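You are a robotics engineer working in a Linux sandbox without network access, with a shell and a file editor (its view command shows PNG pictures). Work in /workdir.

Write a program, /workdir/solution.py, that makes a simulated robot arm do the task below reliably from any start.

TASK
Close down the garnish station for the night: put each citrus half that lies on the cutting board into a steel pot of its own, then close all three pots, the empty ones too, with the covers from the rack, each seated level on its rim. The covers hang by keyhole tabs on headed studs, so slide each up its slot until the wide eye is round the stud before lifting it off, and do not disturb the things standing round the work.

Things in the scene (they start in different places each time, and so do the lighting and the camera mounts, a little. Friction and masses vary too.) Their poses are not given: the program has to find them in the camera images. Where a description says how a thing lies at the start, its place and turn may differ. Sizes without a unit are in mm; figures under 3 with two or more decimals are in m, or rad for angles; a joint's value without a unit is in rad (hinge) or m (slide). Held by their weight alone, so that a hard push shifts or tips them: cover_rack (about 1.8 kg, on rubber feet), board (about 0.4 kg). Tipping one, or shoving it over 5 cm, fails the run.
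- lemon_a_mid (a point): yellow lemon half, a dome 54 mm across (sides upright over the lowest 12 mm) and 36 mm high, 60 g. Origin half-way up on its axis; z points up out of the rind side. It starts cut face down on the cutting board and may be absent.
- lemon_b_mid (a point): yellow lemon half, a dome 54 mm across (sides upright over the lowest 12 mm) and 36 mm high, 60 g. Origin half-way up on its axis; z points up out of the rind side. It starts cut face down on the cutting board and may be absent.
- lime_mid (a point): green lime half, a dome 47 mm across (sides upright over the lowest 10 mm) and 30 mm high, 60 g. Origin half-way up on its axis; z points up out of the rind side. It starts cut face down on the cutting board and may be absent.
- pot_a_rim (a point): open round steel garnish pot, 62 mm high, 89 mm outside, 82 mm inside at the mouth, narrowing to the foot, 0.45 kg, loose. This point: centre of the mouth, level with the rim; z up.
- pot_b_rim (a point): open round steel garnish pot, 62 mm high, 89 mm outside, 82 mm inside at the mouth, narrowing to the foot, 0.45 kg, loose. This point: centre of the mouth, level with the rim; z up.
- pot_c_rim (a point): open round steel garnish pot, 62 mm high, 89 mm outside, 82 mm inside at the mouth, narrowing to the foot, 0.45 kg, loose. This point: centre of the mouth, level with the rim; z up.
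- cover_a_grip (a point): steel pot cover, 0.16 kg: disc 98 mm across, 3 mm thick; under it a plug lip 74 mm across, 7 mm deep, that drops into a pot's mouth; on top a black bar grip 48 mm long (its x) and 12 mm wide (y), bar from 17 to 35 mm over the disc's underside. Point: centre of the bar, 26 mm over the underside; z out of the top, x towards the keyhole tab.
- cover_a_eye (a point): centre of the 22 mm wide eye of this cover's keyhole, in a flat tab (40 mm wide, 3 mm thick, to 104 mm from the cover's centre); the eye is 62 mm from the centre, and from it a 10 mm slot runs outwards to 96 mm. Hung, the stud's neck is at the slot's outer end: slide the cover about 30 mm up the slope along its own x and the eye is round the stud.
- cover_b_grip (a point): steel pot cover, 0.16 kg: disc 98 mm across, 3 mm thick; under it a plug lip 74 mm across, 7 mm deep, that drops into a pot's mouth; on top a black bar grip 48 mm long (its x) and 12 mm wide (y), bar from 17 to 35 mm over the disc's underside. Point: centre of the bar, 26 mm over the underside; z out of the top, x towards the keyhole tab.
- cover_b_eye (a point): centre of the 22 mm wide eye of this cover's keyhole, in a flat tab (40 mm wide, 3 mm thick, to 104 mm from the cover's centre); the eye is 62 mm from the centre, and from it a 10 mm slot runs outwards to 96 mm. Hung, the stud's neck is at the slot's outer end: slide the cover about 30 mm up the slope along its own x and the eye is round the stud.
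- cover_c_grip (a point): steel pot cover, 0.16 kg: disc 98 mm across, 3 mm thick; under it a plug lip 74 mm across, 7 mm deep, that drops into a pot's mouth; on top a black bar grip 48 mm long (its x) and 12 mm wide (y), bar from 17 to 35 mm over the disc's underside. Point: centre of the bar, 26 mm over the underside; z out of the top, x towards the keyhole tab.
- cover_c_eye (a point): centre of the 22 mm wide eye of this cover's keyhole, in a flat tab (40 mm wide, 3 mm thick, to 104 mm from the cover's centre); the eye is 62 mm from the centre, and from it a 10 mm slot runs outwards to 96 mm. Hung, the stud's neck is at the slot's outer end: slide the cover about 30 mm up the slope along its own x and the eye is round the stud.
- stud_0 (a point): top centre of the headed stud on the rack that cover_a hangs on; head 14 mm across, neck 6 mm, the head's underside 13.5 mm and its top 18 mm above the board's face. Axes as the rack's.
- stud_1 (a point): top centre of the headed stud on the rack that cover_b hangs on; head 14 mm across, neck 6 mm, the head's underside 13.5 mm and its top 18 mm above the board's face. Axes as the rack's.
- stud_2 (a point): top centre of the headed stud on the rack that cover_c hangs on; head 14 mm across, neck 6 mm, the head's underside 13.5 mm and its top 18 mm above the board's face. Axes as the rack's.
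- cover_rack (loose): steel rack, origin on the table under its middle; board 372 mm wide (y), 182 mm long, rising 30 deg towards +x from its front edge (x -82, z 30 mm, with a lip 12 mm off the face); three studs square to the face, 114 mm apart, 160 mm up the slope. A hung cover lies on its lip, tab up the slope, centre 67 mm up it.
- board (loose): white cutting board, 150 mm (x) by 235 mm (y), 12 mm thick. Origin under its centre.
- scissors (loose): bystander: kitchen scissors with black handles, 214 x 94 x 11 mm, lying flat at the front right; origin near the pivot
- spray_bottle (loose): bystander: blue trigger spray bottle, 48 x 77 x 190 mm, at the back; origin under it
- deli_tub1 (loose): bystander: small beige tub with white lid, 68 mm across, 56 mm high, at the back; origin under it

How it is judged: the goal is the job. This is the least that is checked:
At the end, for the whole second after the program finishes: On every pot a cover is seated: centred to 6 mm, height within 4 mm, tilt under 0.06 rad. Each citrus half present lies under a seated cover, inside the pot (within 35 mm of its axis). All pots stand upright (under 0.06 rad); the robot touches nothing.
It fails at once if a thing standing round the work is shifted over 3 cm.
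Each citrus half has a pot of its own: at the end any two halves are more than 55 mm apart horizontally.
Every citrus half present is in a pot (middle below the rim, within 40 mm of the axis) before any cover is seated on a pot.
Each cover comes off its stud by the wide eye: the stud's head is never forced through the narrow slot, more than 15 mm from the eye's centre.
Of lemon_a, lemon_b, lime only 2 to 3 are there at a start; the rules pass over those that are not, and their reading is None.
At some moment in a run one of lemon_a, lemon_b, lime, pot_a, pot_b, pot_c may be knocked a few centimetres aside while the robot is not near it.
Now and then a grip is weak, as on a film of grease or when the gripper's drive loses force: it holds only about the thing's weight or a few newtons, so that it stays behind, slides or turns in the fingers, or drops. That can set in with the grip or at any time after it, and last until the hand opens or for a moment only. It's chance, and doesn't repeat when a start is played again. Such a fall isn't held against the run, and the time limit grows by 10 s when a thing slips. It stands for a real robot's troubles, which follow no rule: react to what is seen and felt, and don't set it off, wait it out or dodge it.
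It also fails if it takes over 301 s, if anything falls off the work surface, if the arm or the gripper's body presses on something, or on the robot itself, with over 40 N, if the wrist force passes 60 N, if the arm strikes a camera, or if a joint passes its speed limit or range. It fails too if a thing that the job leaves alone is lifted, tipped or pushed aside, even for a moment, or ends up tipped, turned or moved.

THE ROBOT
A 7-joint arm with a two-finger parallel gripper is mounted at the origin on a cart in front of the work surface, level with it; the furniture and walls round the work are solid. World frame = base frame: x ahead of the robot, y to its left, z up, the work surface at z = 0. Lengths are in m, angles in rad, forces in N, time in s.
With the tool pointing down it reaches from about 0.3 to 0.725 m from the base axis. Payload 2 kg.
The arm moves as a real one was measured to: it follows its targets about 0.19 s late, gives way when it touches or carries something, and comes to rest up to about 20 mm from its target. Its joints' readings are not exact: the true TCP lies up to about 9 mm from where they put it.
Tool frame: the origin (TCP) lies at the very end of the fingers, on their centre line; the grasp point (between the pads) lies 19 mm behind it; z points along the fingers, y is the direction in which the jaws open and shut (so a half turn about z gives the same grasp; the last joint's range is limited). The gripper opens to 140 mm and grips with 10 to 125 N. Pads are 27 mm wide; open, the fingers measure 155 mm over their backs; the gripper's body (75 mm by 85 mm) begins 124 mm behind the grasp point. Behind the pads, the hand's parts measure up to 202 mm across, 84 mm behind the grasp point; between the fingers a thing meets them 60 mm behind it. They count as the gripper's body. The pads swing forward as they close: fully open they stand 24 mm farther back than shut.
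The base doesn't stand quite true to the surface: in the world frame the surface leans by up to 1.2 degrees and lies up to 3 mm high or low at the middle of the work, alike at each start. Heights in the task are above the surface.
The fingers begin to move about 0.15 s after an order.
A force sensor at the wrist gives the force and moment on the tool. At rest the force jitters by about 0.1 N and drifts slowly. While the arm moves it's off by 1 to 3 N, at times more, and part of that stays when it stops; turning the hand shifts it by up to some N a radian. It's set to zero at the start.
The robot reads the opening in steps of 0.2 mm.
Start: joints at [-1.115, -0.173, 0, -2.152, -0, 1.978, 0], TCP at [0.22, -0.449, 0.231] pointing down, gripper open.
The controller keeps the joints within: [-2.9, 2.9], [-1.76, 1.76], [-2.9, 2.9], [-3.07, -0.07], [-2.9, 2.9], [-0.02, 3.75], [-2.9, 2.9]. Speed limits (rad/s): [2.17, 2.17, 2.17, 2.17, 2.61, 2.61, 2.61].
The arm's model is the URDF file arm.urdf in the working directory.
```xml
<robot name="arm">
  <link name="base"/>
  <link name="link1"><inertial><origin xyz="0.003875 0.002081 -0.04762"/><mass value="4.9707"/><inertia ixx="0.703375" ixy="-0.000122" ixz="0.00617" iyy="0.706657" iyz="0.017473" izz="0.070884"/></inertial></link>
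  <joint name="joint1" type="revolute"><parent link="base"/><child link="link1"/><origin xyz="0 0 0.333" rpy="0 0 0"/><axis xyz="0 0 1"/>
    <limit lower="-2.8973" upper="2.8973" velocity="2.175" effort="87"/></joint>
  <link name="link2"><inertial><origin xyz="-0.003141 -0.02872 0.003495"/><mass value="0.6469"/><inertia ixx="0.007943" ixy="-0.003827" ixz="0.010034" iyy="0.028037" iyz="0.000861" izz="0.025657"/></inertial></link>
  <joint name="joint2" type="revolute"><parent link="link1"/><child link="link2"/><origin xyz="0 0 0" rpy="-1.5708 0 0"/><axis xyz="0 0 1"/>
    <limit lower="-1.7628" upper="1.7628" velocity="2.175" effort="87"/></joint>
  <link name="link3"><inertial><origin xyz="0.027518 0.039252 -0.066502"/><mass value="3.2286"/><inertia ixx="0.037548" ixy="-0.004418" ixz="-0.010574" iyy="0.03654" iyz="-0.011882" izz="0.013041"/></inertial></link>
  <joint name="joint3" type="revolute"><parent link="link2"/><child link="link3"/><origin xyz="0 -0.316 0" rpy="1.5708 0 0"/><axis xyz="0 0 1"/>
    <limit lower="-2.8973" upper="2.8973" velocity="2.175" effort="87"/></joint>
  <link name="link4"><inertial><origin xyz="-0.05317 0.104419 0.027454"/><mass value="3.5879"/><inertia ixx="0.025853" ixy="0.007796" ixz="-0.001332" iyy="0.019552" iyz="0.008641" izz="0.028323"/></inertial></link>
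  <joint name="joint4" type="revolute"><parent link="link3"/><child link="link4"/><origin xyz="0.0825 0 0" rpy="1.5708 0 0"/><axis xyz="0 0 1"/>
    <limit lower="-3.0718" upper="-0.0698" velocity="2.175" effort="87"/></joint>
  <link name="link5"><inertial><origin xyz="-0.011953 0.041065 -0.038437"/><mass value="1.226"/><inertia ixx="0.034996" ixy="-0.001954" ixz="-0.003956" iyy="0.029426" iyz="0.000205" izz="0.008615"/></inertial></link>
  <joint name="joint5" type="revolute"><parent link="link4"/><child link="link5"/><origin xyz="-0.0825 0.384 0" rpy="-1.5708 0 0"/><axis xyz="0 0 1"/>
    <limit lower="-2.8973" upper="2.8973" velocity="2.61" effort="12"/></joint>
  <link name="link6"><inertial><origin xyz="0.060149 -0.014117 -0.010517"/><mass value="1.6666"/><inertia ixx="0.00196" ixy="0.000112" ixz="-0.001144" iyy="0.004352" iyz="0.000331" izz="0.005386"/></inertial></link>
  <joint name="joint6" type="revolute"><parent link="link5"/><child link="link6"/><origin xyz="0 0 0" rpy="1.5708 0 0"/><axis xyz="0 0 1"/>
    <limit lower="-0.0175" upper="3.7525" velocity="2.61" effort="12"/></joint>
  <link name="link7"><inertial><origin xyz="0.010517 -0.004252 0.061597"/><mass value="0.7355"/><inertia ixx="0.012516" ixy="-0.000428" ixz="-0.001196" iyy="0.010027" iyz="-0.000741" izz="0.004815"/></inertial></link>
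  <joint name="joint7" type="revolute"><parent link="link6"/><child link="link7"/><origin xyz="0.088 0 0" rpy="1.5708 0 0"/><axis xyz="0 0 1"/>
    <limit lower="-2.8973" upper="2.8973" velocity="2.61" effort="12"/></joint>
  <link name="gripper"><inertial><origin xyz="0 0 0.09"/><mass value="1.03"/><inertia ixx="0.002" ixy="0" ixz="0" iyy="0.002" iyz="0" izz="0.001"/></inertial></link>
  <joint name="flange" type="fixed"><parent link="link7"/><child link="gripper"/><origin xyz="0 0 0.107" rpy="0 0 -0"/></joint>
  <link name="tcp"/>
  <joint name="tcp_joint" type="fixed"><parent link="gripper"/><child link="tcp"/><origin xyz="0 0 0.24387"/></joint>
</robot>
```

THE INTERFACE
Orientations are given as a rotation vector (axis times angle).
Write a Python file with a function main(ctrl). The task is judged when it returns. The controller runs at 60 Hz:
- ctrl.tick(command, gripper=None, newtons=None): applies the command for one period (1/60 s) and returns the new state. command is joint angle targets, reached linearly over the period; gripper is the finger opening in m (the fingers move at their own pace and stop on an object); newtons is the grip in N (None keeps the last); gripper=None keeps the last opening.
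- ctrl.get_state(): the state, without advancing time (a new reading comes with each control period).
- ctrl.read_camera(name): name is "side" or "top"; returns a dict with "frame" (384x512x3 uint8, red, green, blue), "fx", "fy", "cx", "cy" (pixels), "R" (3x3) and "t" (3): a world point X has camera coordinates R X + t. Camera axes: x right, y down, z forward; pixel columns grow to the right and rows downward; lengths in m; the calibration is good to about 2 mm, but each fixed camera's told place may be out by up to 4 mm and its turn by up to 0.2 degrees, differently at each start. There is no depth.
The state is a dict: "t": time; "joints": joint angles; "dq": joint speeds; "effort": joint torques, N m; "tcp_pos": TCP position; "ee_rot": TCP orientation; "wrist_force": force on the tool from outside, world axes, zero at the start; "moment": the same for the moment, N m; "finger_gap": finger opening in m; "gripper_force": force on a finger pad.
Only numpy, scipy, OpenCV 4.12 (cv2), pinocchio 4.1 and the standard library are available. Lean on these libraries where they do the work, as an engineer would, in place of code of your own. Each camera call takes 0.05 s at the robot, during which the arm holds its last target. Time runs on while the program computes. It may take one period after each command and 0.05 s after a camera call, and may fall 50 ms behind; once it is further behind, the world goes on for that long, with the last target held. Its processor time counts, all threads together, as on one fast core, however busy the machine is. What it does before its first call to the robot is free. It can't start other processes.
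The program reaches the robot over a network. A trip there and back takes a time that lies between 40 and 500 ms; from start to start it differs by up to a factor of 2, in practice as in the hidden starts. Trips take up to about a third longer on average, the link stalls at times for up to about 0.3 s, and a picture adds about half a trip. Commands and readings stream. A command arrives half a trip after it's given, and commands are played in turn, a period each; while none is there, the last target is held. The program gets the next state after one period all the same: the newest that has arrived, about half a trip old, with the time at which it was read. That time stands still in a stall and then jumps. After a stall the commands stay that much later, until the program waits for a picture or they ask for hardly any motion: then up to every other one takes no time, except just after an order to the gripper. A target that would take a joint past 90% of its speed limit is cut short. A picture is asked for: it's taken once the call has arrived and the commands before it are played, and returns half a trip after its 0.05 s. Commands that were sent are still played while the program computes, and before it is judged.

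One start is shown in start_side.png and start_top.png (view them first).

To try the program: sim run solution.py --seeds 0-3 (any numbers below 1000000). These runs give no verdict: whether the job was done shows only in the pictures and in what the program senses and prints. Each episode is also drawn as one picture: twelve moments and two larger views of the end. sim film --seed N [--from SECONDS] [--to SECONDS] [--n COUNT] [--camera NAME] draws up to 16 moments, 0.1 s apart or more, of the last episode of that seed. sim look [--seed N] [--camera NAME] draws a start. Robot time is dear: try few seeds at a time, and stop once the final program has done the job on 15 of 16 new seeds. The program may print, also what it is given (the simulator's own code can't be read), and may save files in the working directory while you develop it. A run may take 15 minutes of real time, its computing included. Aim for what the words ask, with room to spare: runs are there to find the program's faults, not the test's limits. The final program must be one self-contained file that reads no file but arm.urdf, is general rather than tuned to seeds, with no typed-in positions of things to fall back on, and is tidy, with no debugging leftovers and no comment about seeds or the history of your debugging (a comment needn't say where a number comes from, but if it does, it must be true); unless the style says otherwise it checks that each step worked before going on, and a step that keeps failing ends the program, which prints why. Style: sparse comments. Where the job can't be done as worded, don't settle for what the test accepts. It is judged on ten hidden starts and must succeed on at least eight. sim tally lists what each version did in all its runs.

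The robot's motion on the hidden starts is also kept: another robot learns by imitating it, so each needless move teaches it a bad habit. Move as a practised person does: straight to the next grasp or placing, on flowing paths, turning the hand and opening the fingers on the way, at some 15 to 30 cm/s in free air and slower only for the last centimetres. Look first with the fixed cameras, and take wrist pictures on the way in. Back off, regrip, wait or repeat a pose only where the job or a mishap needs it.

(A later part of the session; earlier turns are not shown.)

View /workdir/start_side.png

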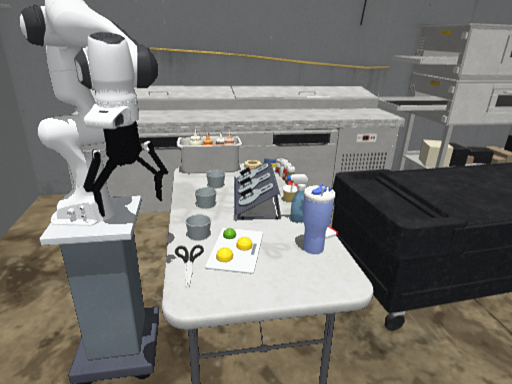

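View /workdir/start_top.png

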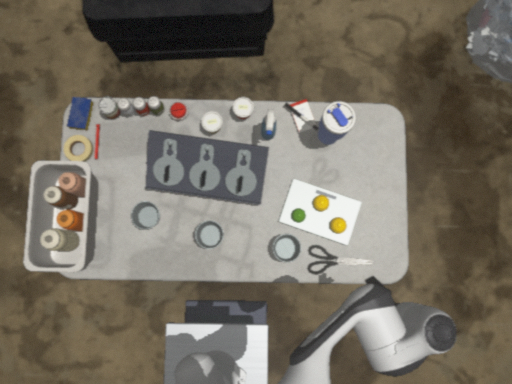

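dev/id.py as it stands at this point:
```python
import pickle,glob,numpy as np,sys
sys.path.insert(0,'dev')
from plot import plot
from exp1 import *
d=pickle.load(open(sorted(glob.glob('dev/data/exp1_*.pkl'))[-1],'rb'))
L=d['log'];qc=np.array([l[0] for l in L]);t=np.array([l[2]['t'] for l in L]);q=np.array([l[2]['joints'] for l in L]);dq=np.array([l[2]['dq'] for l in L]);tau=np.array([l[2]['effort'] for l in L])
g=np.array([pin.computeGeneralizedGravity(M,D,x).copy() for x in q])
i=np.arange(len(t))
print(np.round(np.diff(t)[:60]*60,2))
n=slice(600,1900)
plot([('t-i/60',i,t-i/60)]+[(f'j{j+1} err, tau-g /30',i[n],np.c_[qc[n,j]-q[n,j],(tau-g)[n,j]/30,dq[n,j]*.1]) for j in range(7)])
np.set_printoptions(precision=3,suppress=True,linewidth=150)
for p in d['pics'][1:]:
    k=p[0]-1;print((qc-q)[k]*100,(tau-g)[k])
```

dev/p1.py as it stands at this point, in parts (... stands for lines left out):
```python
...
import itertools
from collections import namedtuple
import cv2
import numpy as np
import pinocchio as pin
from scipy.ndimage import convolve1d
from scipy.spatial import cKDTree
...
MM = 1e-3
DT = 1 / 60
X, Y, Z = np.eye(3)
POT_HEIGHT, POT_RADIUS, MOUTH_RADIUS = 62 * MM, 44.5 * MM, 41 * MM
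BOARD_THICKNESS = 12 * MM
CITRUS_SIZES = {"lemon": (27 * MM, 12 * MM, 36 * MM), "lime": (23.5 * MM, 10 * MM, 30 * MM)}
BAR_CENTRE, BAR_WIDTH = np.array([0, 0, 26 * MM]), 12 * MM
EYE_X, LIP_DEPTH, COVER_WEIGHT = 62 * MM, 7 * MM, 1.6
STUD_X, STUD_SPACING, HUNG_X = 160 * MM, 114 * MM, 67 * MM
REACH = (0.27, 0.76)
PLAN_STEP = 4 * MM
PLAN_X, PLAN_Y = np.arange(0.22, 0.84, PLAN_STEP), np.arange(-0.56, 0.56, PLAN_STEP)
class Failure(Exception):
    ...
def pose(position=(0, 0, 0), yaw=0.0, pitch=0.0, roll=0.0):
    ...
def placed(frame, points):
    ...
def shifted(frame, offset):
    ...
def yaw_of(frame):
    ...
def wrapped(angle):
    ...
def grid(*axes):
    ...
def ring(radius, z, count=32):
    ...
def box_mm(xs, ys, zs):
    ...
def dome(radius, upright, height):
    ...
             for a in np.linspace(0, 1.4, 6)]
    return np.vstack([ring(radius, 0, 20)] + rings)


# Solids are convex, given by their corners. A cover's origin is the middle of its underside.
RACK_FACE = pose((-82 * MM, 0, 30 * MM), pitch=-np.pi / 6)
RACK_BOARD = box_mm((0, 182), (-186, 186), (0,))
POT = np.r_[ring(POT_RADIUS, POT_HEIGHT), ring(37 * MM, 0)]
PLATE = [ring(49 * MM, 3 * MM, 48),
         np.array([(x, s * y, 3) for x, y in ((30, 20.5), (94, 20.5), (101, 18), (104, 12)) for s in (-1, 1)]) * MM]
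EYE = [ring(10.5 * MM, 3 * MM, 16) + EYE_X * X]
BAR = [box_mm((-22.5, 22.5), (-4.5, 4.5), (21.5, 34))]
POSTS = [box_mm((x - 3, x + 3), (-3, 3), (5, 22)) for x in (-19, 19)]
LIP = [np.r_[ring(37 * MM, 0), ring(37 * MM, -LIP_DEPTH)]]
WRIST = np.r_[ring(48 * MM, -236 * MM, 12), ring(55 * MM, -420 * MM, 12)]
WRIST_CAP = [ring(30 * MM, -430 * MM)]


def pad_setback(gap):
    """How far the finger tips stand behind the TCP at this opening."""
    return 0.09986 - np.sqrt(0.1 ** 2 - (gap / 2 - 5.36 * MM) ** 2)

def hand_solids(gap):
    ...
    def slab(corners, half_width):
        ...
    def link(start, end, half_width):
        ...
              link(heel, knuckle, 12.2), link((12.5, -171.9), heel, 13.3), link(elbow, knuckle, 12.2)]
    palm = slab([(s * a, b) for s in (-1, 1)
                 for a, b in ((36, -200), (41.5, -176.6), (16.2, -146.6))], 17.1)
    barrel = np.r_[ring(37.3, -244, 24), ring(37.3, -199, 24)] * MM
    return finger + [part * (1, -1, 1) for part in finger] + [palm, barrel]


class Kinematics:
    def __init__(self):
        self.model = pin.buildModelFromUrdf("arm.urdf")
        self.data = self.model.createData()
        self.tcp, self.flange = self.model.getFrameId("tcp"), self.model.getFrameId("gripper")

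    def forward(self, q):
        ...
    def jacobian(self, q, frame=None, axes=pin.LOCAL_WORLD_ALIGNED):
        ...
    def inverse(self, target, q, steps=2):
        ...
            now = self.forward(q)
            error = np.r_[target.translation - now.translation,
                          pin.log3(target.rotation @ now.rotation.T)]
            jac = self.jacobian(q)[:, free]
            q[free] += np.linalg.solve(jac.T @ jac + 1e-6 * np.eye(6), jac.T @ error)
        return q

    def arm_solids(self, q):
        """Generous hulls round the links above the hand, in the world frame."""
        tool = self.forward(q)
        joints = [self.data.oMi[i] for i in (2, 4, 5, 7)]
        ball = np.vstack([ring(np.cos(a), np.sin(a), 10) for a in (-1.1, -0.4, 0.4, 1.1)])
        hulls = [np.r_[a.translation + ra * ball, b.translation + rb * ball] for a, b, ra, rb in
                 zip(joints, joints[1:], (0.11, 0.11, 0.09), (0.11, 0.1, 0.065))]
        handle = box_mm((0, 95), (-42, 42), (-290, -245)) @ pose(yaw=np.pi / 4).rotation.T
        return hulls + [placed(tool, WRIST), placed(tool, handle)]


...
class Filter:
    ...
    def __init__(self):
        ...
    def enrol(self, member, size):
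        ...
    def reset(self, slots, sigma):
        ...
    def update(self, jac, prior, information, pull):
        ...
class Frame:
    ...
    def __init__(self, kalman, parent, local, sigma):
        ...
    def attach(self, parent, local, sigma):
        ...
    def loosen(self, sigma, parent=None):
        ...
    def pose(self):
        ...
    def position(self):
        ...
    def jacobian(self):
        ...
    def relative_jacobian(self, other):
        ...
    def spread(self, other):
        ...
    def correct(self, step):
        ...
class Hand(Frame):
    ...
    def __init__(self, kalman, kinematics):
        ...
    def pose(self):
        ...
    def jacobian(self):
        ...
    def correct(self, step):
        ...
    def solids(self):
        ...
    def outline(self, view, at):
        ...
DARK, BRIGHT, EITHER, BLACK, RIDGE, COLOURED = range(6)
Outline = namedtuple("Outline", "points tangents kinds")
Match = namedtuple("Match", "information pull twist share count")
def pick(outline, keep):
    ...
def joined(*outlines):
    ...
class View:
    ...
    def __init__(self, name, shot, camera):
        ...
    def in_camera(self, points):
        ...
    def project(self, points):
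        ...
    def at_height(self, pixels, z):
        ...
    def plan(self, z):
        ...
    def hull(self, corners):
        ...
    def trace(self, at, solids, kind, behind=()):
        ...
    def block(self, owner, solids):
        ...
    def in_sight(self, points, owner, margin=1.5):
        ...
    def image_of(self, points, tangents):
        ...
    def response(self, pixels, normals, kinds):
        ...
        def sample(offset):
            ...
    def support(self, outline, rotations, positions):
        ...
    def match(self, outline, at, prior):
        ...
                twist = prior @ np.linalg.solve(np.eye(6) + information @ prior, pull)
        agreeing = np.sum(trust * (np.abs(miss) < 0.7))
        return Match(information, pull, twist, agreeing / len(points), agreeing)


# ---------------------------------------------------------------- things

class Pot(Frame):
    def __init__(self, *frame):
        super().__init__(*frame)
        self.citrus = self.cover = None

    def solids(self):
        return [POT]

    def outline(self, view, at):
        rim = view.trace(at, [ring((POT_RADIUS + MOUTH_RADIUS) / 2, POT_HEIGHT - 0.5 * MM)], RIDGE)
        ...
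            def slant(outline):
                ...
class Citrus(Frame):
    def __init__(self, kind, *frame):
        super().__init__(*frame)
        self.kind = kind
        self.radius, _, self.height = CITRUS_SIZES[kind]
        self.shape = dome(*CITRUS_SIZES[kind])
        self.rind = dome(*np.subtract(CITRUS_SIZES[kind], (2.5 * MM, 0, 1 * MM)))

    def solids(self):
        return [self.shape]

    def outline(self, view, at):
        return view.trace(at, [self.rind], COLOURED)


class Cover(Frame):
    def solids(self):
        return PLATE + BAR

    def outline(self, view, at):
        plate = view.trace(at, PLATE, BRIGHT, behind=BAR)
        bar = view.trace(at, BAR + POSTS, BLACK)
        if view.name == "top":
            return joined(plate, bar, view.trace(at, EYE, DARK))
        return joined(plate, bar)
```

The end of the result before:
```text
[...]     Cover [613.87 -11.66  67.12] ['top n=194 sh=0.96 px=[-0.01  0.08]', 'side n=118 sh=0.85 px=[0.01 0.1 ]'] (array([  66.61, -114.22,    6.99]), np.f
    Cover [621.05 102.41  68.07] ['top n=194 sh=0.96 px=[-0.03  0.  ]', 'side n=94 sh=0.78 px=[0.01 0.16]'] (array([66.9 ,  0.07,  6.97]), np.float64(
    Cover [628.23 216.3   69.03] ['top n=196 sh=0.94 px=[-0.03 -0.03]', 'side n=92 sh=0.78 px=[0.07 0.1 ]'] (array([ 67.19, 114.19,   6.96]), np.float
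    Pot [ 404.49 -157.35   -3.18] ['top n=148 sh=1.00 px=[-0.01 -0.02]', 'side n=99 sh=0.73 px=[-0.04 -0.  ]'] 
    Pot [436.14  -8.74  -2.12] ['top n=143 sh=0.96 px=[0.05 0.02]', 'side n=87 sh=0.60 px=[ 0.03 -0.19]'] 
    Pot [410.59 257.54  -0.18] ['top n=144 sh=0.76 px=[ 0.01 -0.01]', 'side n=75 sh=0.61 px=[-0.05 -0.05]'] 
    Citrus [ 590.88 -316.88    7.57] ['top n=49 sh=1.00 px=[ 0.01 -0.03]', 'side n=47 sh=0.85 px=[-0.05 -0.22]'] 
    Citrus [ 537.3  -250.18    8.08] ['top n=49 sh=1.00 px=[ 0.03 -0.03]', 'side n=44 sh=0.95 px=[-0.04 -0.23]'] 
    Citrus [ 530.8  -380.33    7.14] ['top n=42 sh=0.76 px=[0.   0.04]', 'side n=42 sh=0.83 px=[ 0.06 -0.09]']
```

```bash
cd /workdir; python3 - <<'E'
import pickle,glob,numpy as np
d=pickle.load(open(sorted(glob.glob('dev/data/exp1_*.pkl'))[-1],'rb'))
g=np.array([l[2]['finger_gap'] for l in d['log']]);c=np.array([l[1] for l in d['log']])
for i in np.nonzero(np.diff(c))[0][[0,3,4]]: print(c[i],c[i+1],np.round(g[i+1:i+75:4]*1e3,1))
s=open('dev/p1.py').read()
s=s.replace("ring(37 * MM, 0)]\nPLATE","ring(36 * MM, 0)]\nPLATE").replace("(2.5 * MM, 0, 1 * MM)","(3.3 * MM, 0, 2 * MM)")
s=s.replace('''class Kinematics:''','''def hand_cloud(gap):
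    """Points on the outside of the hand and wrist, in the tool frame."""
    y, z = gap / 2 / MM, -pad_setback(gap) / MM
    bends = np.array([(y + 5, z), (y + 12, z - 60), (y + 30, z - 75), (66, -165), (42, -200)])
    profile = np.vstack([np.linspace(a, b, 7) for a, b in itertools.pairwise(bends)])
    fingers = np.array([(x, s * a, b) for a, b in profile for x in (-13, 0, 13) for s in (-1, 1)])
    return np.vstack([fingers * MM, ring(48 * MM, -0.236, 12), WRIST_HANDLE])


class Kinematics:''')
s=s.replace('''        handle = box_mm((0, 95), (-42, 42), (-290, -245)) @ pose(yaw=np.pi / 4).rotation.T
''','').replace("placed(tool, handle)","placed(tool, WRIST_HANDLE)")
s=s.replace("WRIST_CAP =","WRIST_HANDLE = placed(pose(yaw=np.pi / 4), box_mm((0, 60, 95), (-42, 0, 42), (-290, -245)))\nWRIST_CAP =")
s=s.replace("class Pot(Frame):\n","class Pot(Frame):\n    cloud = np.vstack([ring(POT_RADIUS - 0.13 * depth, POT_HEIGHT - depth) for depth in (0, 0.02, 0.04)])\n\n")
s=s.replace("self.shape","self.cloud").replace("        self.kind = kind\n","        self.kind, self.pot = kind, None\n")
s=s.replace("class Cover(Frame):\n","""class Cover(Frame):
    cloud = np.vstack([ring(49 * MM, MM), ring(37 * MM, -LIP_DEPTH, 24), ring(20 * MM, 3 * MM, 12),
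                       box_mm(np.linspace(50, 104, 6), (-20, -7, 7, 20), (1,)),
                       box_mm(np.linspace(-24, 24, 6), (-6, 6), (20, 35))])

""")
s=s.replace('''WRIST = ''','''RACK_CLOUD = np.r_[box_mm(np.linspace(0, 182, 16), np.linspace(-186, 186, 32), (0,)),
                   box_mm((0,), np.linspace(-186, 186, 48), (12,)),
                   box_mm((160,), (-114, 0, 114), (18,))]
WRIST = ''')
open('dev/p1.py','w').write(s)
E
cat > dev/p3.py <<'E'


# ---------------------------------------------------------------- motion

Leg = namedtuple("Leg", "goal speed")
FAST, BRISK, SLOW = 0.27, 0.14, 0.05
JOINT_PACE = 1.3

# The arm's impedance servo and friction, identified from its logged joint torques.
JOINT_STIFFNESS, JOINT_DAMPING = np.diag([40, 30, 50, 25, 35, 25, 10.0]), np.diag([4, 6, 5, 5, 3, 2, 1.0])
FLANGE_STIFFNESS, FLANGE_DAMPING = np.diag([400.0] * 3 + [15] * 3), np.diag([37.0] * 3 + [2] * 3)
DRY_FRICTION = np.array([0.75, 0.94, 0.0, 0.83, 0.83, 0.61, 0.365])
WET_FRICTION = np.array([1.6, 1.9, 0.0, 1.15, 0.6, 0.6, 0.35])
ROTOR_INERTIA = np.array([0.2, 0.3, 0.0, 0.12, 0.07, 0.03, 0.05])
TORQUE_BIAS = np.array([0.045, -0.66, 0.0, 0.245, 0.07, 0.22, -0.02])
SAG_AT_TCP, SAG_AT_FLANGE = 2.05, 0.8


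def between(start, end, share):
    turn = pin.log3(end.rotation @ start.rotation.T)
    return pin.SE3(pin.exp3(share * turn) @ start.rotation,
                   start.translation + share * (end.translation - start.translation))


class Arm:
    """Follows smooth tool paths, feeding forward what the soft servo would otherwise miss."""

    def __init__(self, ctrl, kinematics, hand):
        self.ctrl, self.kinematics, self.hand = ctrl, kinematics, hand
        self.state = ctrl.get_state()
        self.q = self.readings
        self.rubbing = np.zeros(7)
        self.payload = 0.0
        self.opening, self.newtons = None, None

    @property
    def readings(self):
        return np.array(self.state["joints"], float)

    @property
    def gap(self):
        return float(self.state["finger_gap"])

    @property
    def force(self):
        return np.array(self.state["wrist_force"], float)

    @property
    def tool(self):
        return self.kinematics.forward(self.readings + self.hand.offsets)

    def tick(self, q, speed=np.zeros(7), acceleration=np.zeros(7)):
        kin = self.kinematics
        self.rubbing = np.clip(self.rubbing + np.clip((q - self.q) / 0.0005, -0.35, 0.35), -1, 1)
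        self.q = q
        flange, tcp = kin.jacobian(q, kin.flange), kin.jacobian(q)
        torque = (pin.rnea(kin.model, kin.data, q, speed, acceleration)
                  - pin.computeGeneralizedGravity(kin.model, kin.data, q)
                  + (JOINT_DAMPING + flange.T @ FLANGE_DAMPING @ flange) @ speed
                  + ROTOR_INERTIA * acceleration + WET_FRICTION * speed + DRY_FRICTION * self.rubbing
                  + TORQUE_BIAS + SAG_AT_FLANGE * flange[2] + (SAG_AT_TCP + self.payload) * tcp[2])
        target = q + np.linalg.solve(JOINT_STIFFNESS + flange.T @ FLANGE_STIFFNESS @ flange, torque)
        self.state = self.ctrl.tick(target, gripper=self.opening, newtons=self.newtons)

    def plan(self, legs, blend):
        """Joint samples through the legs, with the corners rounded, and when each leg ends."""
        kin, offsets = self.kinematics, self.hand.offsets
        q = self.q + offsets
        start, knots, times, ends = kin.forward(q), [q], [0.0], []
        for goal, speed in legs:
            length = np.linalg.norm(goal.translation - start.translation)
            turn = np.linalg.norm(pin.log3(goal.rotation @ start.rotation.T))
            count = int(max(length / 0.015, turn / 0.1)) + 1
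            for share in np.arange(1, count + 1) / count:
                q = kin.inverse(between(start, goal, share), q)
                times.append(times[-1] + max(length / count / speed, np.abs(q - knots[-1]).max() / JOINT_PACE))
                knots.append(q)
            if not kin.reaches(goal, q):
                raise Failure(f"the point {np.round(goal.translation, 3)} is out of reach")
            start = goal
            ends.append(times[-1] + blend / 2)
        window = np.hanning(2 * round(blend / 2 / DT) + 1)
        clock = np.arange(-blend / 2, times[-1] + blend / 2 + DT, DT)
        corners = np.stack([np.interp(clock, times, joint) for joint in np.transpose(knots)], 1)
        return convolve1d(corners, window / window.sum(), 0, mode="nearest") - offsets, np.array(ends) / DT

    def move(self, *legs, blend=0.5, watch=None):
        """Run the legs as one motion. watch(leg index) may return True to stop it; so does move."""
        self.q = self.readings
        path, ends = self.plan(legs, blend)
        speeds = np.gradient(path, DT, axis=0)
        for step, sample in enumerate(zip(path, speeds, np.gradient(speeds, DT, axis=0))):
            self.tick(*sample)
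            if watch and watch(min(np.searchsorted(ends, step), len(legs) - 1)):
                self.brake(sample[1])
                return True
        return False

    def brake(self, speed):
        count = 4 + int(np.abs(speed).max() / 0.06)
        for share in np.linspace(1, 0, count):
            self.tick(self.q + share * speed * DT, share * speed, -speed / (count * DT))
        self.settle()

    def hold(self, seconds, until=lambda: False):
        for _ in range(round(seconds / DT)):
            if until():
                return True
            self.tick(self.q)
        return until()

    def settle(self):
        """Wait until the readings show the arm at rest."""
        self.hold(0.1)
        self.hold(0.8, lambda: np.abs(self.state["dq"]).max() < 0.015)

    def picture(self, name):
        shot = self.ctrl.read_camera(name)
        self.state = self.ctrl.get_state()
        return shot
E
python3 - <<'E'
s=open('/workdir/dev/p1.py').read()
s=s.replace('''    def arm_solids(''','''    def reaches(self, target, q):
        return (np.linalg.norm(pin.log6(self.forward(q).actInv(target)).vector) < 0.002
                and np.all(q > self.model.lowerPositionLimit + 0.05)
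                and np.all(q < self.model.upperPositionLimit - 0.05))

    def arm_solids(''')
open('/workdir/dev/p1.py','w').write(s)
E
cat > dev/p4.py <<'E'


# ---------------------------------------------------------------- the job

DOWN = pose(roll=np.pi)


class Job:
    def __init__(self, ctrl):
        self.kinematics = Kinematics()
        self.scene = Scene(self.kinematics)
        self.arm = Arm(ctrl, self.kinematics, self.scene.hand)
        self.exit = []

    def look(self, *names):
        shots = {name: self.arm.picture(name) for name in names}
        self.scene.see(shots, self.arm.readings, self.arm.gap)

    def obstacles(self, *ignored):
        scene = self.scene
        clouds = [placed(thing.pose, thing.cloud) for thing in (*scene.pots, *scene.citrus, *scene.covers)
                  if thing not in ignored]
        return cKDTree(np.vstack([placed(scene.face.pose, RACK_CLOUD), scene.tall_things, *clouds]))

    @staticmethod
    def clearance(obstacles, cloud, poses, enough):
        points = np.vstack([placed(at, cloud) for at in poses])
        return min(obstacles.query(points, distance_upper_bound=enough)[0].min(), enough)

    def route(self, goal, gap, load=None):
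        start = self.exit[-1].goal if self.exit else self.arm.tool
        cloud = hand_cloud(gap)
        if load:
            cloud = np.r_[cloud, placed(load.local, load.cloud)]
        obstacles = self.obstacles(load)
        wanted = min(0.022, 0.9 * self.clearance(obstacles, cloud, [start, goal], 0.03))
        for level in np.arange(min(start.translation[2], goal.translation[2]), 0.3, 0.012):
            out, back = (shifted(end, max(level - end.translation[2], 0) * Z) for end in (start, goal))
            count = int(np.linalg.norm(out.translation - back.translation) / 0.02) + 3
            if self.clearance(obstacles, cloud, [between(out, back, s) for s in np.linspace(0, 1, count)], wanted) >= wanted:
                break
        legs, self.exit = self.exit + [Leg(out, FAST), Leg(back, FAST), Leg(goal, BRISK)], []
        return legs

    def grip(self, newtons, *pics):
        arm = self.arm
        arm.opening, arm.newtons = 0.0, newtons
        arm.hold(DT)
        self.look('top')
        arm.hold(2.0, lambda: arm.state["gripper_force"] > 0.7 * newtons or arm.gap < 2 * MM)
        print('grip', round(arm.gap*1e3,1), arm.state['gripper_force'])

    def err(self, tag, goal):
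        t=self.arm.tool
        print(tag, round(self.arm.state['t'],1), np.round((t.translation-goal.translation)*1e3,1), np.round(pin.log3(t.rotation@goal.rotation.T),3), 'F',np.round(self.arm.force,1),'off',np.round(self.scene.hand.offsets*1e3,1))

    def pot_citrus(self, half, pot):
        arm, scene = self.arm, self.scene
        width = 2 * half.radius
        opening = width + 22 * MM
        def grasp(yaw):
            return scene.surface.pose * pose(half.local.translation + (7 * MM - pad_setback(width)) * Z, yaw) * DOWN
        now = yaw_of(arm.tool); obstacles = self.obstacles(half); cloud = hand_cloud(opening)
        yaw = max(now + np.radians(np.arange(-90, 91, 10)), key=lambda y: self.clearance(obstacles, cloud, [grasp(y)], 0.02) - 0.004 * abs(y - now) - (abs(y+0.8) > 1.5))
        legs = self.route(shifted(grasp(yaw), 45 * MM * Z), opening)
        def open_up(leg):
            if leg > len(legs) - 3: arm.opening = opening
        arm.move(*legs, watch=open_up)
        self.look('side', 'top'); self.err('hover', legs[-1].goal)
        arm.move(Leg(shifted(grasp(yaw), 12 * MM * Z), BRISK), Leg(grasp(yaw), SLOW), blend=0.35)
        self.grip(25); self.err('grasp', grasp(yaw))
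        half.loosen(np.zeros(6), scene.hand); arm.payload = 0.6
        self.exit = [Leg(shifted(arm.tool, 50 * MM * Z), BRISK)]
        def over(z): return pot.pose * pose((0, 0, POT_HEIGHT + z), yaw) * DOWN
        legs = self.route(over(25 * MM), width, half)
        arm.move(*legs)
        self.look('side', 'top'); self.err('pot hover', legs[-1].goal)
        arm.move(Leg(over(-12 * MM), 0.07), blend=0.35)
        arm.opening = arm.gap + 4 * MM
        arm.hold(DT); self.look('side'); arm.hold(0.3); self.err('in pot', over(-12 * MM)); print(arm.gap)
        arm.payload = 0
        half.attach(pot, pose((0, 0, 4 * MM)), SLIDES)
        self.exit = [Leg(over(25 * MM), BRISK)]

    def close_pot(self, cover, pot):
        arm, scene = self.arm, self.scene
        hold = pose((2 * MM, 0, 13 * MM), pitch=np.radians(15)) * DOWN
        grasp = cover.pose * hold
        legs = self.route(grasp * pose((0, 0, -50 * MM)), 0.04) + [Leg(grasp * pose((0, 0, -15 * MM)), BRISK), Leg(grasp, SLOW)]
        def open_up(leg):
            if leg > 0: arm.opening = 0.04
        arm.move(*legs, watch=open_up)
        self.grip(40); self.err('cover grasp', grasp)
        scene.hand.readings = arm.readings
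        stud = pose((STUD_X, cover.local.translation[1], 0))
        cover.loosen([3 * MM, 0.3 * MM, 2 * MM, 0.003, 0.03, 0.003], scene.hand); arm.payload = COVER_WEIGHT
        print('in hand', np.round(cover.local.inverse().translation*1e3,1))
        free = scene.face.pose * stud * pose((-EYE_X, 0, LIP_DEPTH + 1 * MM))
        arm.move(Leg(free * cover.local.inverse(), 0.06), blend=0.3)
        self.look('side', 'top'); self.err('slid', free * cover.local.inverse())
        m = scene.observe(cover)
        print({k: round(v.share,2) for k, v in m.items()}, 'eye', np.round((scene.face.pose * stud).actInv(cover.pose.act(EYE_X * X))*1e3,1), np.round(cover.local.inverse().translation*1e3,1))
        up = scene.face.pose.rotation[:, 2]
        self.exit = [Leg(shifted(arm.tool, 14 * MM * up), SLOW), Leg(shifted(arm.tool, 32 * MM * up), BRISK)]
        yaw0 = yaw_of(cover.pose); obstacles = self.obstacles(cover, pot)
        yaw = max(yaw0 + np.radians(np.arange(-120, 121, 10)), key=lambda y: self.clearance(obstacles, cover.cloud, [pot.pose * pose((0,0,POT_HEIGHT), y)], 0.015) - 0.003 * abs(y - yaw0))
        def over(z): return pot.pose * pose((0, 0, POT_HEIGHT + z), yaw) * cover.local.inverse()
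        legs = self.route(over(25 * MM), BAR_WIDTH, cover)
        arm.move(*legs)
        self.look('side', 'top'); self.err('cover hover', legs[-1].goal)
        m = scene.observe(cover, fuse=False)
        print({k: (round(v.share,2), np.round(v.twist*1e3,1)) for k, v in m.items()})
        arm.move(Leg(over(-3 * MM), SLOW), blend=0.35)
        arm.settle(); self.err('seated', over(0))
        arm.opening = 0.04; arm.payload = 0
        arm.hold(1, lambda: arm.gap > 0.02)
        cover.attach(pot, pose((0, 0, POT_HEIGHT), yaw), np.zeros(6))
        self.exit = [Leg(arm.tool * pose((0, 0, -45 * MM)), BRISK)]

    def run(self):
        scene = self.scene
        self.look("side", "top")
        scene.survey()
        pots = sorted(scene.pots, key=lambda pot: pot.position[1])
        for half, pot in zip(sorted(scene.citrus, key=lambda h: -h.position[1]), pots[:len(scene.citrus)][::-1]):
            self.pot_citrus(half, pot)
        for cover, pot in zip(scene.covers[::-1], pots[::-1]):
            self.close_pot(cover, pot)
        self.arm.move(*self.exit)
        self.look("side", "top")


def main(ctrl):
    try:
        Job(ctrl).run()
    except Failure as reason:
        print(f"Stopped: {reason}.")
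E
cat > dev/rec.py <<'E'
import sys,pickle,time,traceback,numpy as np
sys.path.insert(0,'/workdir')
import solution
class Rec:
    def __init__(s,c): s.c=c;s.log=[]
    def get_state(s): r=s.c.get_state();s.log.append(('get',r));return r
    def tick(s,q,gripper=None,newtons=None):
        r=s.c.tick(q,gripper=gripper,newtons=newtons);s.log.append(('tick',r,np.array(q),gripper,sys._getframe(1).f_locals.get('q')));return r
    def read_camera(s,n): r=s.c.read_camera(n);s.log.append(('cam',r,n));return r
def main(ctrl,wrap=Rec):
    r=wrap(ctrl)
    try: solution.main(r)
    except Exception: traceback.print_exc(file=sys.stdout)
    fn='/workdir/dev/data/run_%d.pkl'%(time.time_ns()//1000%10**12);print(fn)
    pickle.dump(r.log,open(fn,'wb'))
E
sed -i '/self.dbg/d' dev/p2.py; cat dev/p[1-4].py > solution.py; time sim run dev/rec.py --seeds 0-1
```

```text
0.14 0.09 [140.1 140.1 140.1 140.1 126.1 109.4  92.6  89.9  89.9  89.9  89.9  89.9
  89.9  89.9  89.9  89.9  89.9  89.9  89.9]
0.012 0.09 [12.  12.  12.  12.  26.  42.6 59.3 75.9 89.3 89.9 89.9 89.9 89.9 89.9
 89.9 89.9 89.9 89.9 89.9]
0.09 0.14 [ 89.9  89.9  89.9  89.9 104.1 120.8 137.4 140.1 140.1 140.1 140.1 140.1
 140.1 140.1 140.1 140.1 140.1 140.1 140.1]
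seed 0: ran (41.03 s, 0.34 s of it while the program computed)
  peaks (forces smoothed over 0.04 s; joint_speed as a share of its limit): {'wrist_N': 5.91, 'joint_speed': 0.44}
  printed:
    hover 2.9 [-0.6  0.   0. ] [ 0.002 -0.    -0.003] F [ 0.1 -0.1 -0. ] off [ 0.8 -1.3  3.7 -8.2 10.1 -8.8  4.7]
    grip 51.2 25.227579423262796
    grasp 4.1 [ 0.1 -0.   0.9] [-0.001 -0.001  0.   ] F [-0.4 -0.2  0.7] off [ 0.2 -1.6  4.3 -8.7 10.4 -8.   4.5]
    pot hover 7.2 [ 1.1 -0.5  0.9] [ 0.001 -0.003 -0.001] F [-0.2  0.4 -0. ] off [ 1.  -1.6  3.2 -9.3  9.7 -5.5  4.7]
    in pot 8.6 [ 1.  -0.3  0.9] [ 0.    -0.001 -0.001] F [0.  0.3 0.1] off [ 1.  -1.6  3.  -9.   9.7 -5.9  4.9]
    0.00406
    hover 11.6 [-0.   0.6  0.5] [ 0.     0.001 -0.002] F [-0.3  0.2 -0.1] off [ 0.8 -1.6  3.  -8.9  9.8 -6.8  6.5]
    grip 52.0 18.282238922556644
    grasp 12.8 [0.  0.4 0.6] [-0.001 -0.     0.   ] F [-4.1  1.7 15.6] off [ 0.9 -1.8  2.8 -9.1  9.7 -6.8  6.4]
    pot hover 15.3 [-0.2 -0.1  0. ] [ 0.    -0.    -0.001] F [-0.2  0.1 -0.6] off [ 1.2 -1.2  2.6 -8.5  9.8 -6.8  7. ]
    in pot 16.7 [ 0.4 -0.2  0.2] [ 0.    -0.    -0.002] F [-0.2  0.3  0.1] off [ 1.1 -1.   2.7 -8.4  9.9 -7.   7.4]
    0.055419
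    grip 10.1 39.685378074645996
    cover grasp 19.5 [ 0.4 -0.5  0.7] [-0.001 -0.002  0.001] F [-4.2  0.8 -0.3] off [ 1.9 -1.9  1.8 -9.8  9.5 -5.6  7.4]
    in hand [ 2.9 -0.9 13.6]
    slid 20.6 [-0.4 -0.6 -0.4] [-0.001  0.001  0.   ] F [-1.1 -0.3 -2.3] off [  2.3  -2.8   1.  -11.    9.2  -4.7   6.8]
    {'top': np.float32(0.43), 'side': np.float32(0.84)} eye [-1.5 -1.9  6.3] [ 4.3 -0.8 15.3]
    cover hover 22.8 [ 0.1 -0.3  0. ] [ 0.001 -0.    -0.   ] F [-1.4 -0.2 -1.5] off [  3.7  -3.8  -0.6 -11.8   8.7  -5.2   6.8]
    {'side': (np.float32(0.47), array([-0. ,  0.1,  1.5,  1.7, -6.1,  0.2]))}
    seated 23.8 [ 0.9 -0.3 -2.2] [ 0.001 -0.001 -0.002] F [-1.5 -0.5  0.2] off [  3.7  -3.8  -0.6 -11.8   8.7  -5.2   6.8]
    grip 10.4 40.47231674194336
    cover grasp 26.8 [ 0.3 -0.2  0.4] [-0.001 -0.     0.   ] F [-13.7  -0.5  15.7] off [  4.   -4.2  -0.9 -12.3   8.7  -4.7   6.8]
    in hand [ 2.4 -0.3 13.2]
    slid 28.2 [ 0.4 -0.1  0.8] [ 0.    -0.001 -0.   ] F [-1.3 -0.1 -1.7] off [  4.4  -4.6  -1.5 -12.5   8.9  -4.4   6.7]
    {'top': np.float32(0.38), 'side': np.float32(0.82)} eye [ 1.  -0.5  8.3] [ 2.4 -0.2 14.3]
    cover hover 30.1 [ 0.4 -0.2  0.6] [ 0.001 -0.001  0.   ] F [-1.1 -0.3 -1.1] off [  5.   -5.2  -2.2 -12.9   8.8  -4.5   5.8]
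    {}
    seated 31.2 [ 0.7 -0.3 -1.7] [ 0.    -0.001 -0.001] F [-2.1 -0.2  5.5] off [  5.   -5.2  -2.2 -12.9   8.8  -4.5   5.8]
    grip 10.4 40.581103563308716
    cover grasp 34.2 [ 0.2 -0.1  0.3] [ 0.  0. -0.] F [-11.6  -0.3  15.1] off [  5.   -5.2  -2.2 -12.9   8.8  -4.5   5.8]
    in hand [ 2.4 -0.1 13.1]
    slid 35.3 [ 0.1 -0.3  0.1] [-0.  0.  0.] F [-1.2 -0.2 -2.2] off [  5.3  -5.5  -2.6 -13.1   8.9  -4.3   5.6]
    {'top': np.float32(0.55), 'side': np.float32(0.8)} eye [-0.3 -0.5  7.8] [ 2.9 -0.  14.2]
    cover hover 37.1 [0.3 0.1 0.2] [-0.    -0.001  0.   ] F [-1.  -0.3 -1.4] off [  5.8  -6.   -3.2 -13.4   9.1  -4.2   4.8]
    {'side': (np.float32(0.37), array([ 0.1,  0.1,  0.8,  0.1, -4.4,  0.2]))}
    seated 38.2 [ 1.1 -0.1 -1.6] [-0.001 -0.003 -0.   ] F [-1.3 -0.3 -0.2] off [  5.8  -6.   -3.2 -13.4   9.1  -4.2   4.8]
    /workdir/dev/data/run_218239832321.pkl
seed 1: ran (50.88 s, 0.33 s of it while the program computed)
  peaks (forces smoothed over 0.04 s; joint_speed as a share of its limit): {'wrist_N': 5.92, 'joint_speed': 0.49}
  printed:
    hover 2.8 [-0.5  0.7  0.2] [0.001 0.001 0.   ] F [ 0.   0.3 -0. ] off [  1.4  -4.2   1.7 -10.8   9.   -8.6   5.4]
    grip 44.9 18.216716056340374
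    grasp 4.0 [-0.  -0.2  0.7] [-0.  0. -0.] F [-3.   1.9 13. ] off [  1.3  -4.6   1.5 -10.7   8.9  -9.7   5.3]
    pot hover 7.7 [ 0.2 -1.2 -0.1] [ 0.001  0.001 -0.001] F [ 0.1  0.1 -0.4] off [  1.4  -6.    0.3 -12.7  10.   -8.5   3.7]
    in pot 9.1 [ 0.4 -0.7  0.2] [ 0.    -0.    -0.001] F [-0.   0.2  0.2] off [  1.1  -5.7   0.8 -12.4  10.1  -8.5   3.9]
    0.048923
    hover 12.7 [0.2 0.4 0.4] [-0. -0. -0.] F [0.  0.1 0.7] off [  1.2  -5.3   0.8 -12.3  10.3  -8.    4.2]
    grip 52.0 21.37804504838641
    grasp 13.9 [-0.1  0.4  0.6] [-0.001  0.     0.   ] F [-3.4  1.6 15.6] off [  1.5  -5.5   0.5 -12.6  10.2  -7.8   4.3]
    pot hover 16.8 [ 0.  -0.4 -0.2] [ 0.001  0.001 -0.001] F [-0.1  0.1 -0.5] off [  2.3  -4.2  -0.6 -11.3  10.8  -8.    4.3]
    in pot 18.2 [ 0.5 -0.4  0.1] [ 0.    -0.001 -0.001] F [0.  0.4 0. ] off [  2.3  -4.1  -0.6 -10.9  10.9  -8.2   4.6]
    0.055622
    hover 21.2 [0.1 0.5 0.6] [-0.001  0.    -0.001] F [ 0.1  0.1 -0.1] off [  3.   -4.4  -1.3 -11.   10.6  -8.2   5.6]
    grip 52.0 22.085402348893695
    grasp 22.3 [0.1 0.7 0.6] [-0. -0.  0.] F [-3.   1.8 16.2] off [  3.4  -4.5  -1.7 -11.3  10.6  -7.8   5.6]
    pot hover 24.9 [-0.1  0.  -0. ] [ 0. -0. -0.] F [ 0.3  0.  -0.3] off [  3.7  -4.   -2.  -10.8  10.7  -7.5   5.9]
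    in pot 26.2 [ 0.4 -0.2  0.2] [-0.    -0.001 -0.001] F [0.2 0.2 0.1] off [  3.8  -3.9  -2.  -10.6  10.7  -7.7   5.9]
    0.055622
    grip 10.4 39.970242977142334
    cover grasp 29.4 [ 0.3 -0.7  0.5] [-0.    -0.    -0.001] F [-1.   1.4 -0.3] off [  3.8  -3.9  -2.  -10.6  10.7  -7.7   5.9]
    in hand [ 2.4 -0.8 13.4]
    slid 30.6 [-0.1 -0.5 -0.1] [ 0.     0.001 -0.001] F [ 0.1  1.1 -1.5] off [  2.7  -3.2  -1.2 -10.   11.5  -8.5   5.4]
    {'top': np.float32(0.69), 'side': np.float32(0.88)} eye [-0.3 -0.3  7.6] [ 2.8 -0.8 14.2]
    cover hover 32.7 [ 0.3 -0.4  0.6] [ 0.    -0.001 -0.001] F [ 0.3  1.2 -1.8] off [ 3.2 -3.6 -1.3 -9.9 11.3 -8.3  5.7]
    {'side': (np.float32(0.4), array([-0. ,  0. , -0.3, -0.3,  3.1, -0.1]))}
    seated 33.7 [ 0.9 -0.4 -1.5] [ 0.002 -0.002 -0.002] F [ 0.6  1.3 -0.6] off [ 3.2 -3.6 -1.3 -9.9 11.3 -8.3  5.7]
    grip 10.4 40.64648687839508
    cover grasp 36.8 [ 0.1 -0.5  0.2] [-0.     0.001  0.   ] F [-8.6  0.1 12.6] off [ 2.9 -3.1 -1.2 -9.1 11.8 -9.4  5.2]
    in hand [ 2.3 -0.4 13.1]
    slid 37.9 [-0.3 -0.2 -0.4] [ 0.     0.002 -0.   ] F [ 0.1  1.1 -1.6] off [  2.6  -2.8  -1.   -8.7  12.1 -10.1   5.1]
    {'side': np.float32(0.89)} eye [-0.3 -0.2  8.3] [ 2.6 -0.4 13.8]
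    cover hover 39.9 [ 0.3 -0.1  0.1] [-0.    -0.001 -0.   ] F [ 0.5  1.1 -1.9] off [ 3.3 -3.7 -1.8 -9.4 12.2 -9.6  4.9]
    {}
    seated 40.9 [ 0.4 -0.6 -3.2] [-0.001 -0.001 -0.001] F [ 0.6  1.3 -1.8] off [ 3.3 -3.7 -1.8 -9.4 12.2 -9.6  4.9]
    grip 10.4 39.97600615024567
    cover grasp 43.6 [ 0.2 -0.3  0.6] [-0.    -0.001 -0.   ] F [-1.5  1.   0.2] off [  3.7  -4.4  -2.2 -10.4  12.2  -8.5   4.9]
    in hand [ 2.4 -0.4 13.4]
    slid 44.8 [ 0.4 -0.4  1.1] [-0.    -0.001 -0.   ] F [-0.1  1.  -0.8] off [  4.1  -4.9  -2.7 -11.   12.2  -7.8   4.9]
    {'top': np.float32(0.59), 'side': np.float32(0.87)} eye [ 0.3 -0.5  8.9] [ 3.1 -0.3 14. ]
    cover hover 46.9 [ 0.6 -0.1  0.7] [-0.001 -0.002 -0.   ] F [ 0.5  1.  -1.2] off [  4.1  -5.4  -2.6 -11.5  12.1  -7.3   4.9]
    {'side': (np.float32(0.52), array([ 0.1, -0. ,  0.2,  1.1, -0. ,  0.4]))}
    seated 48.0 [ 1.7 -0.4  0.4] [-0.002 -0.004  0.   ] F [0.4 1.2 0.7] off [  4.1  -5.4  -2.6 -11.5  12.1  -7.3   4.9]
    /workdir/dev/data/run_218247336062.pkl
seed 0 drawn, picture: /workdir/pics/film_11_0.png
seed 1 drawn, picture: /workdir/pics/film_11_1.png
2 run

real	1m14.543s
user	0m0.020s
sys	0m0.008s
```

View /workdir/pics/film_11_0.png

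View /workdir/pics/film_11_1.png

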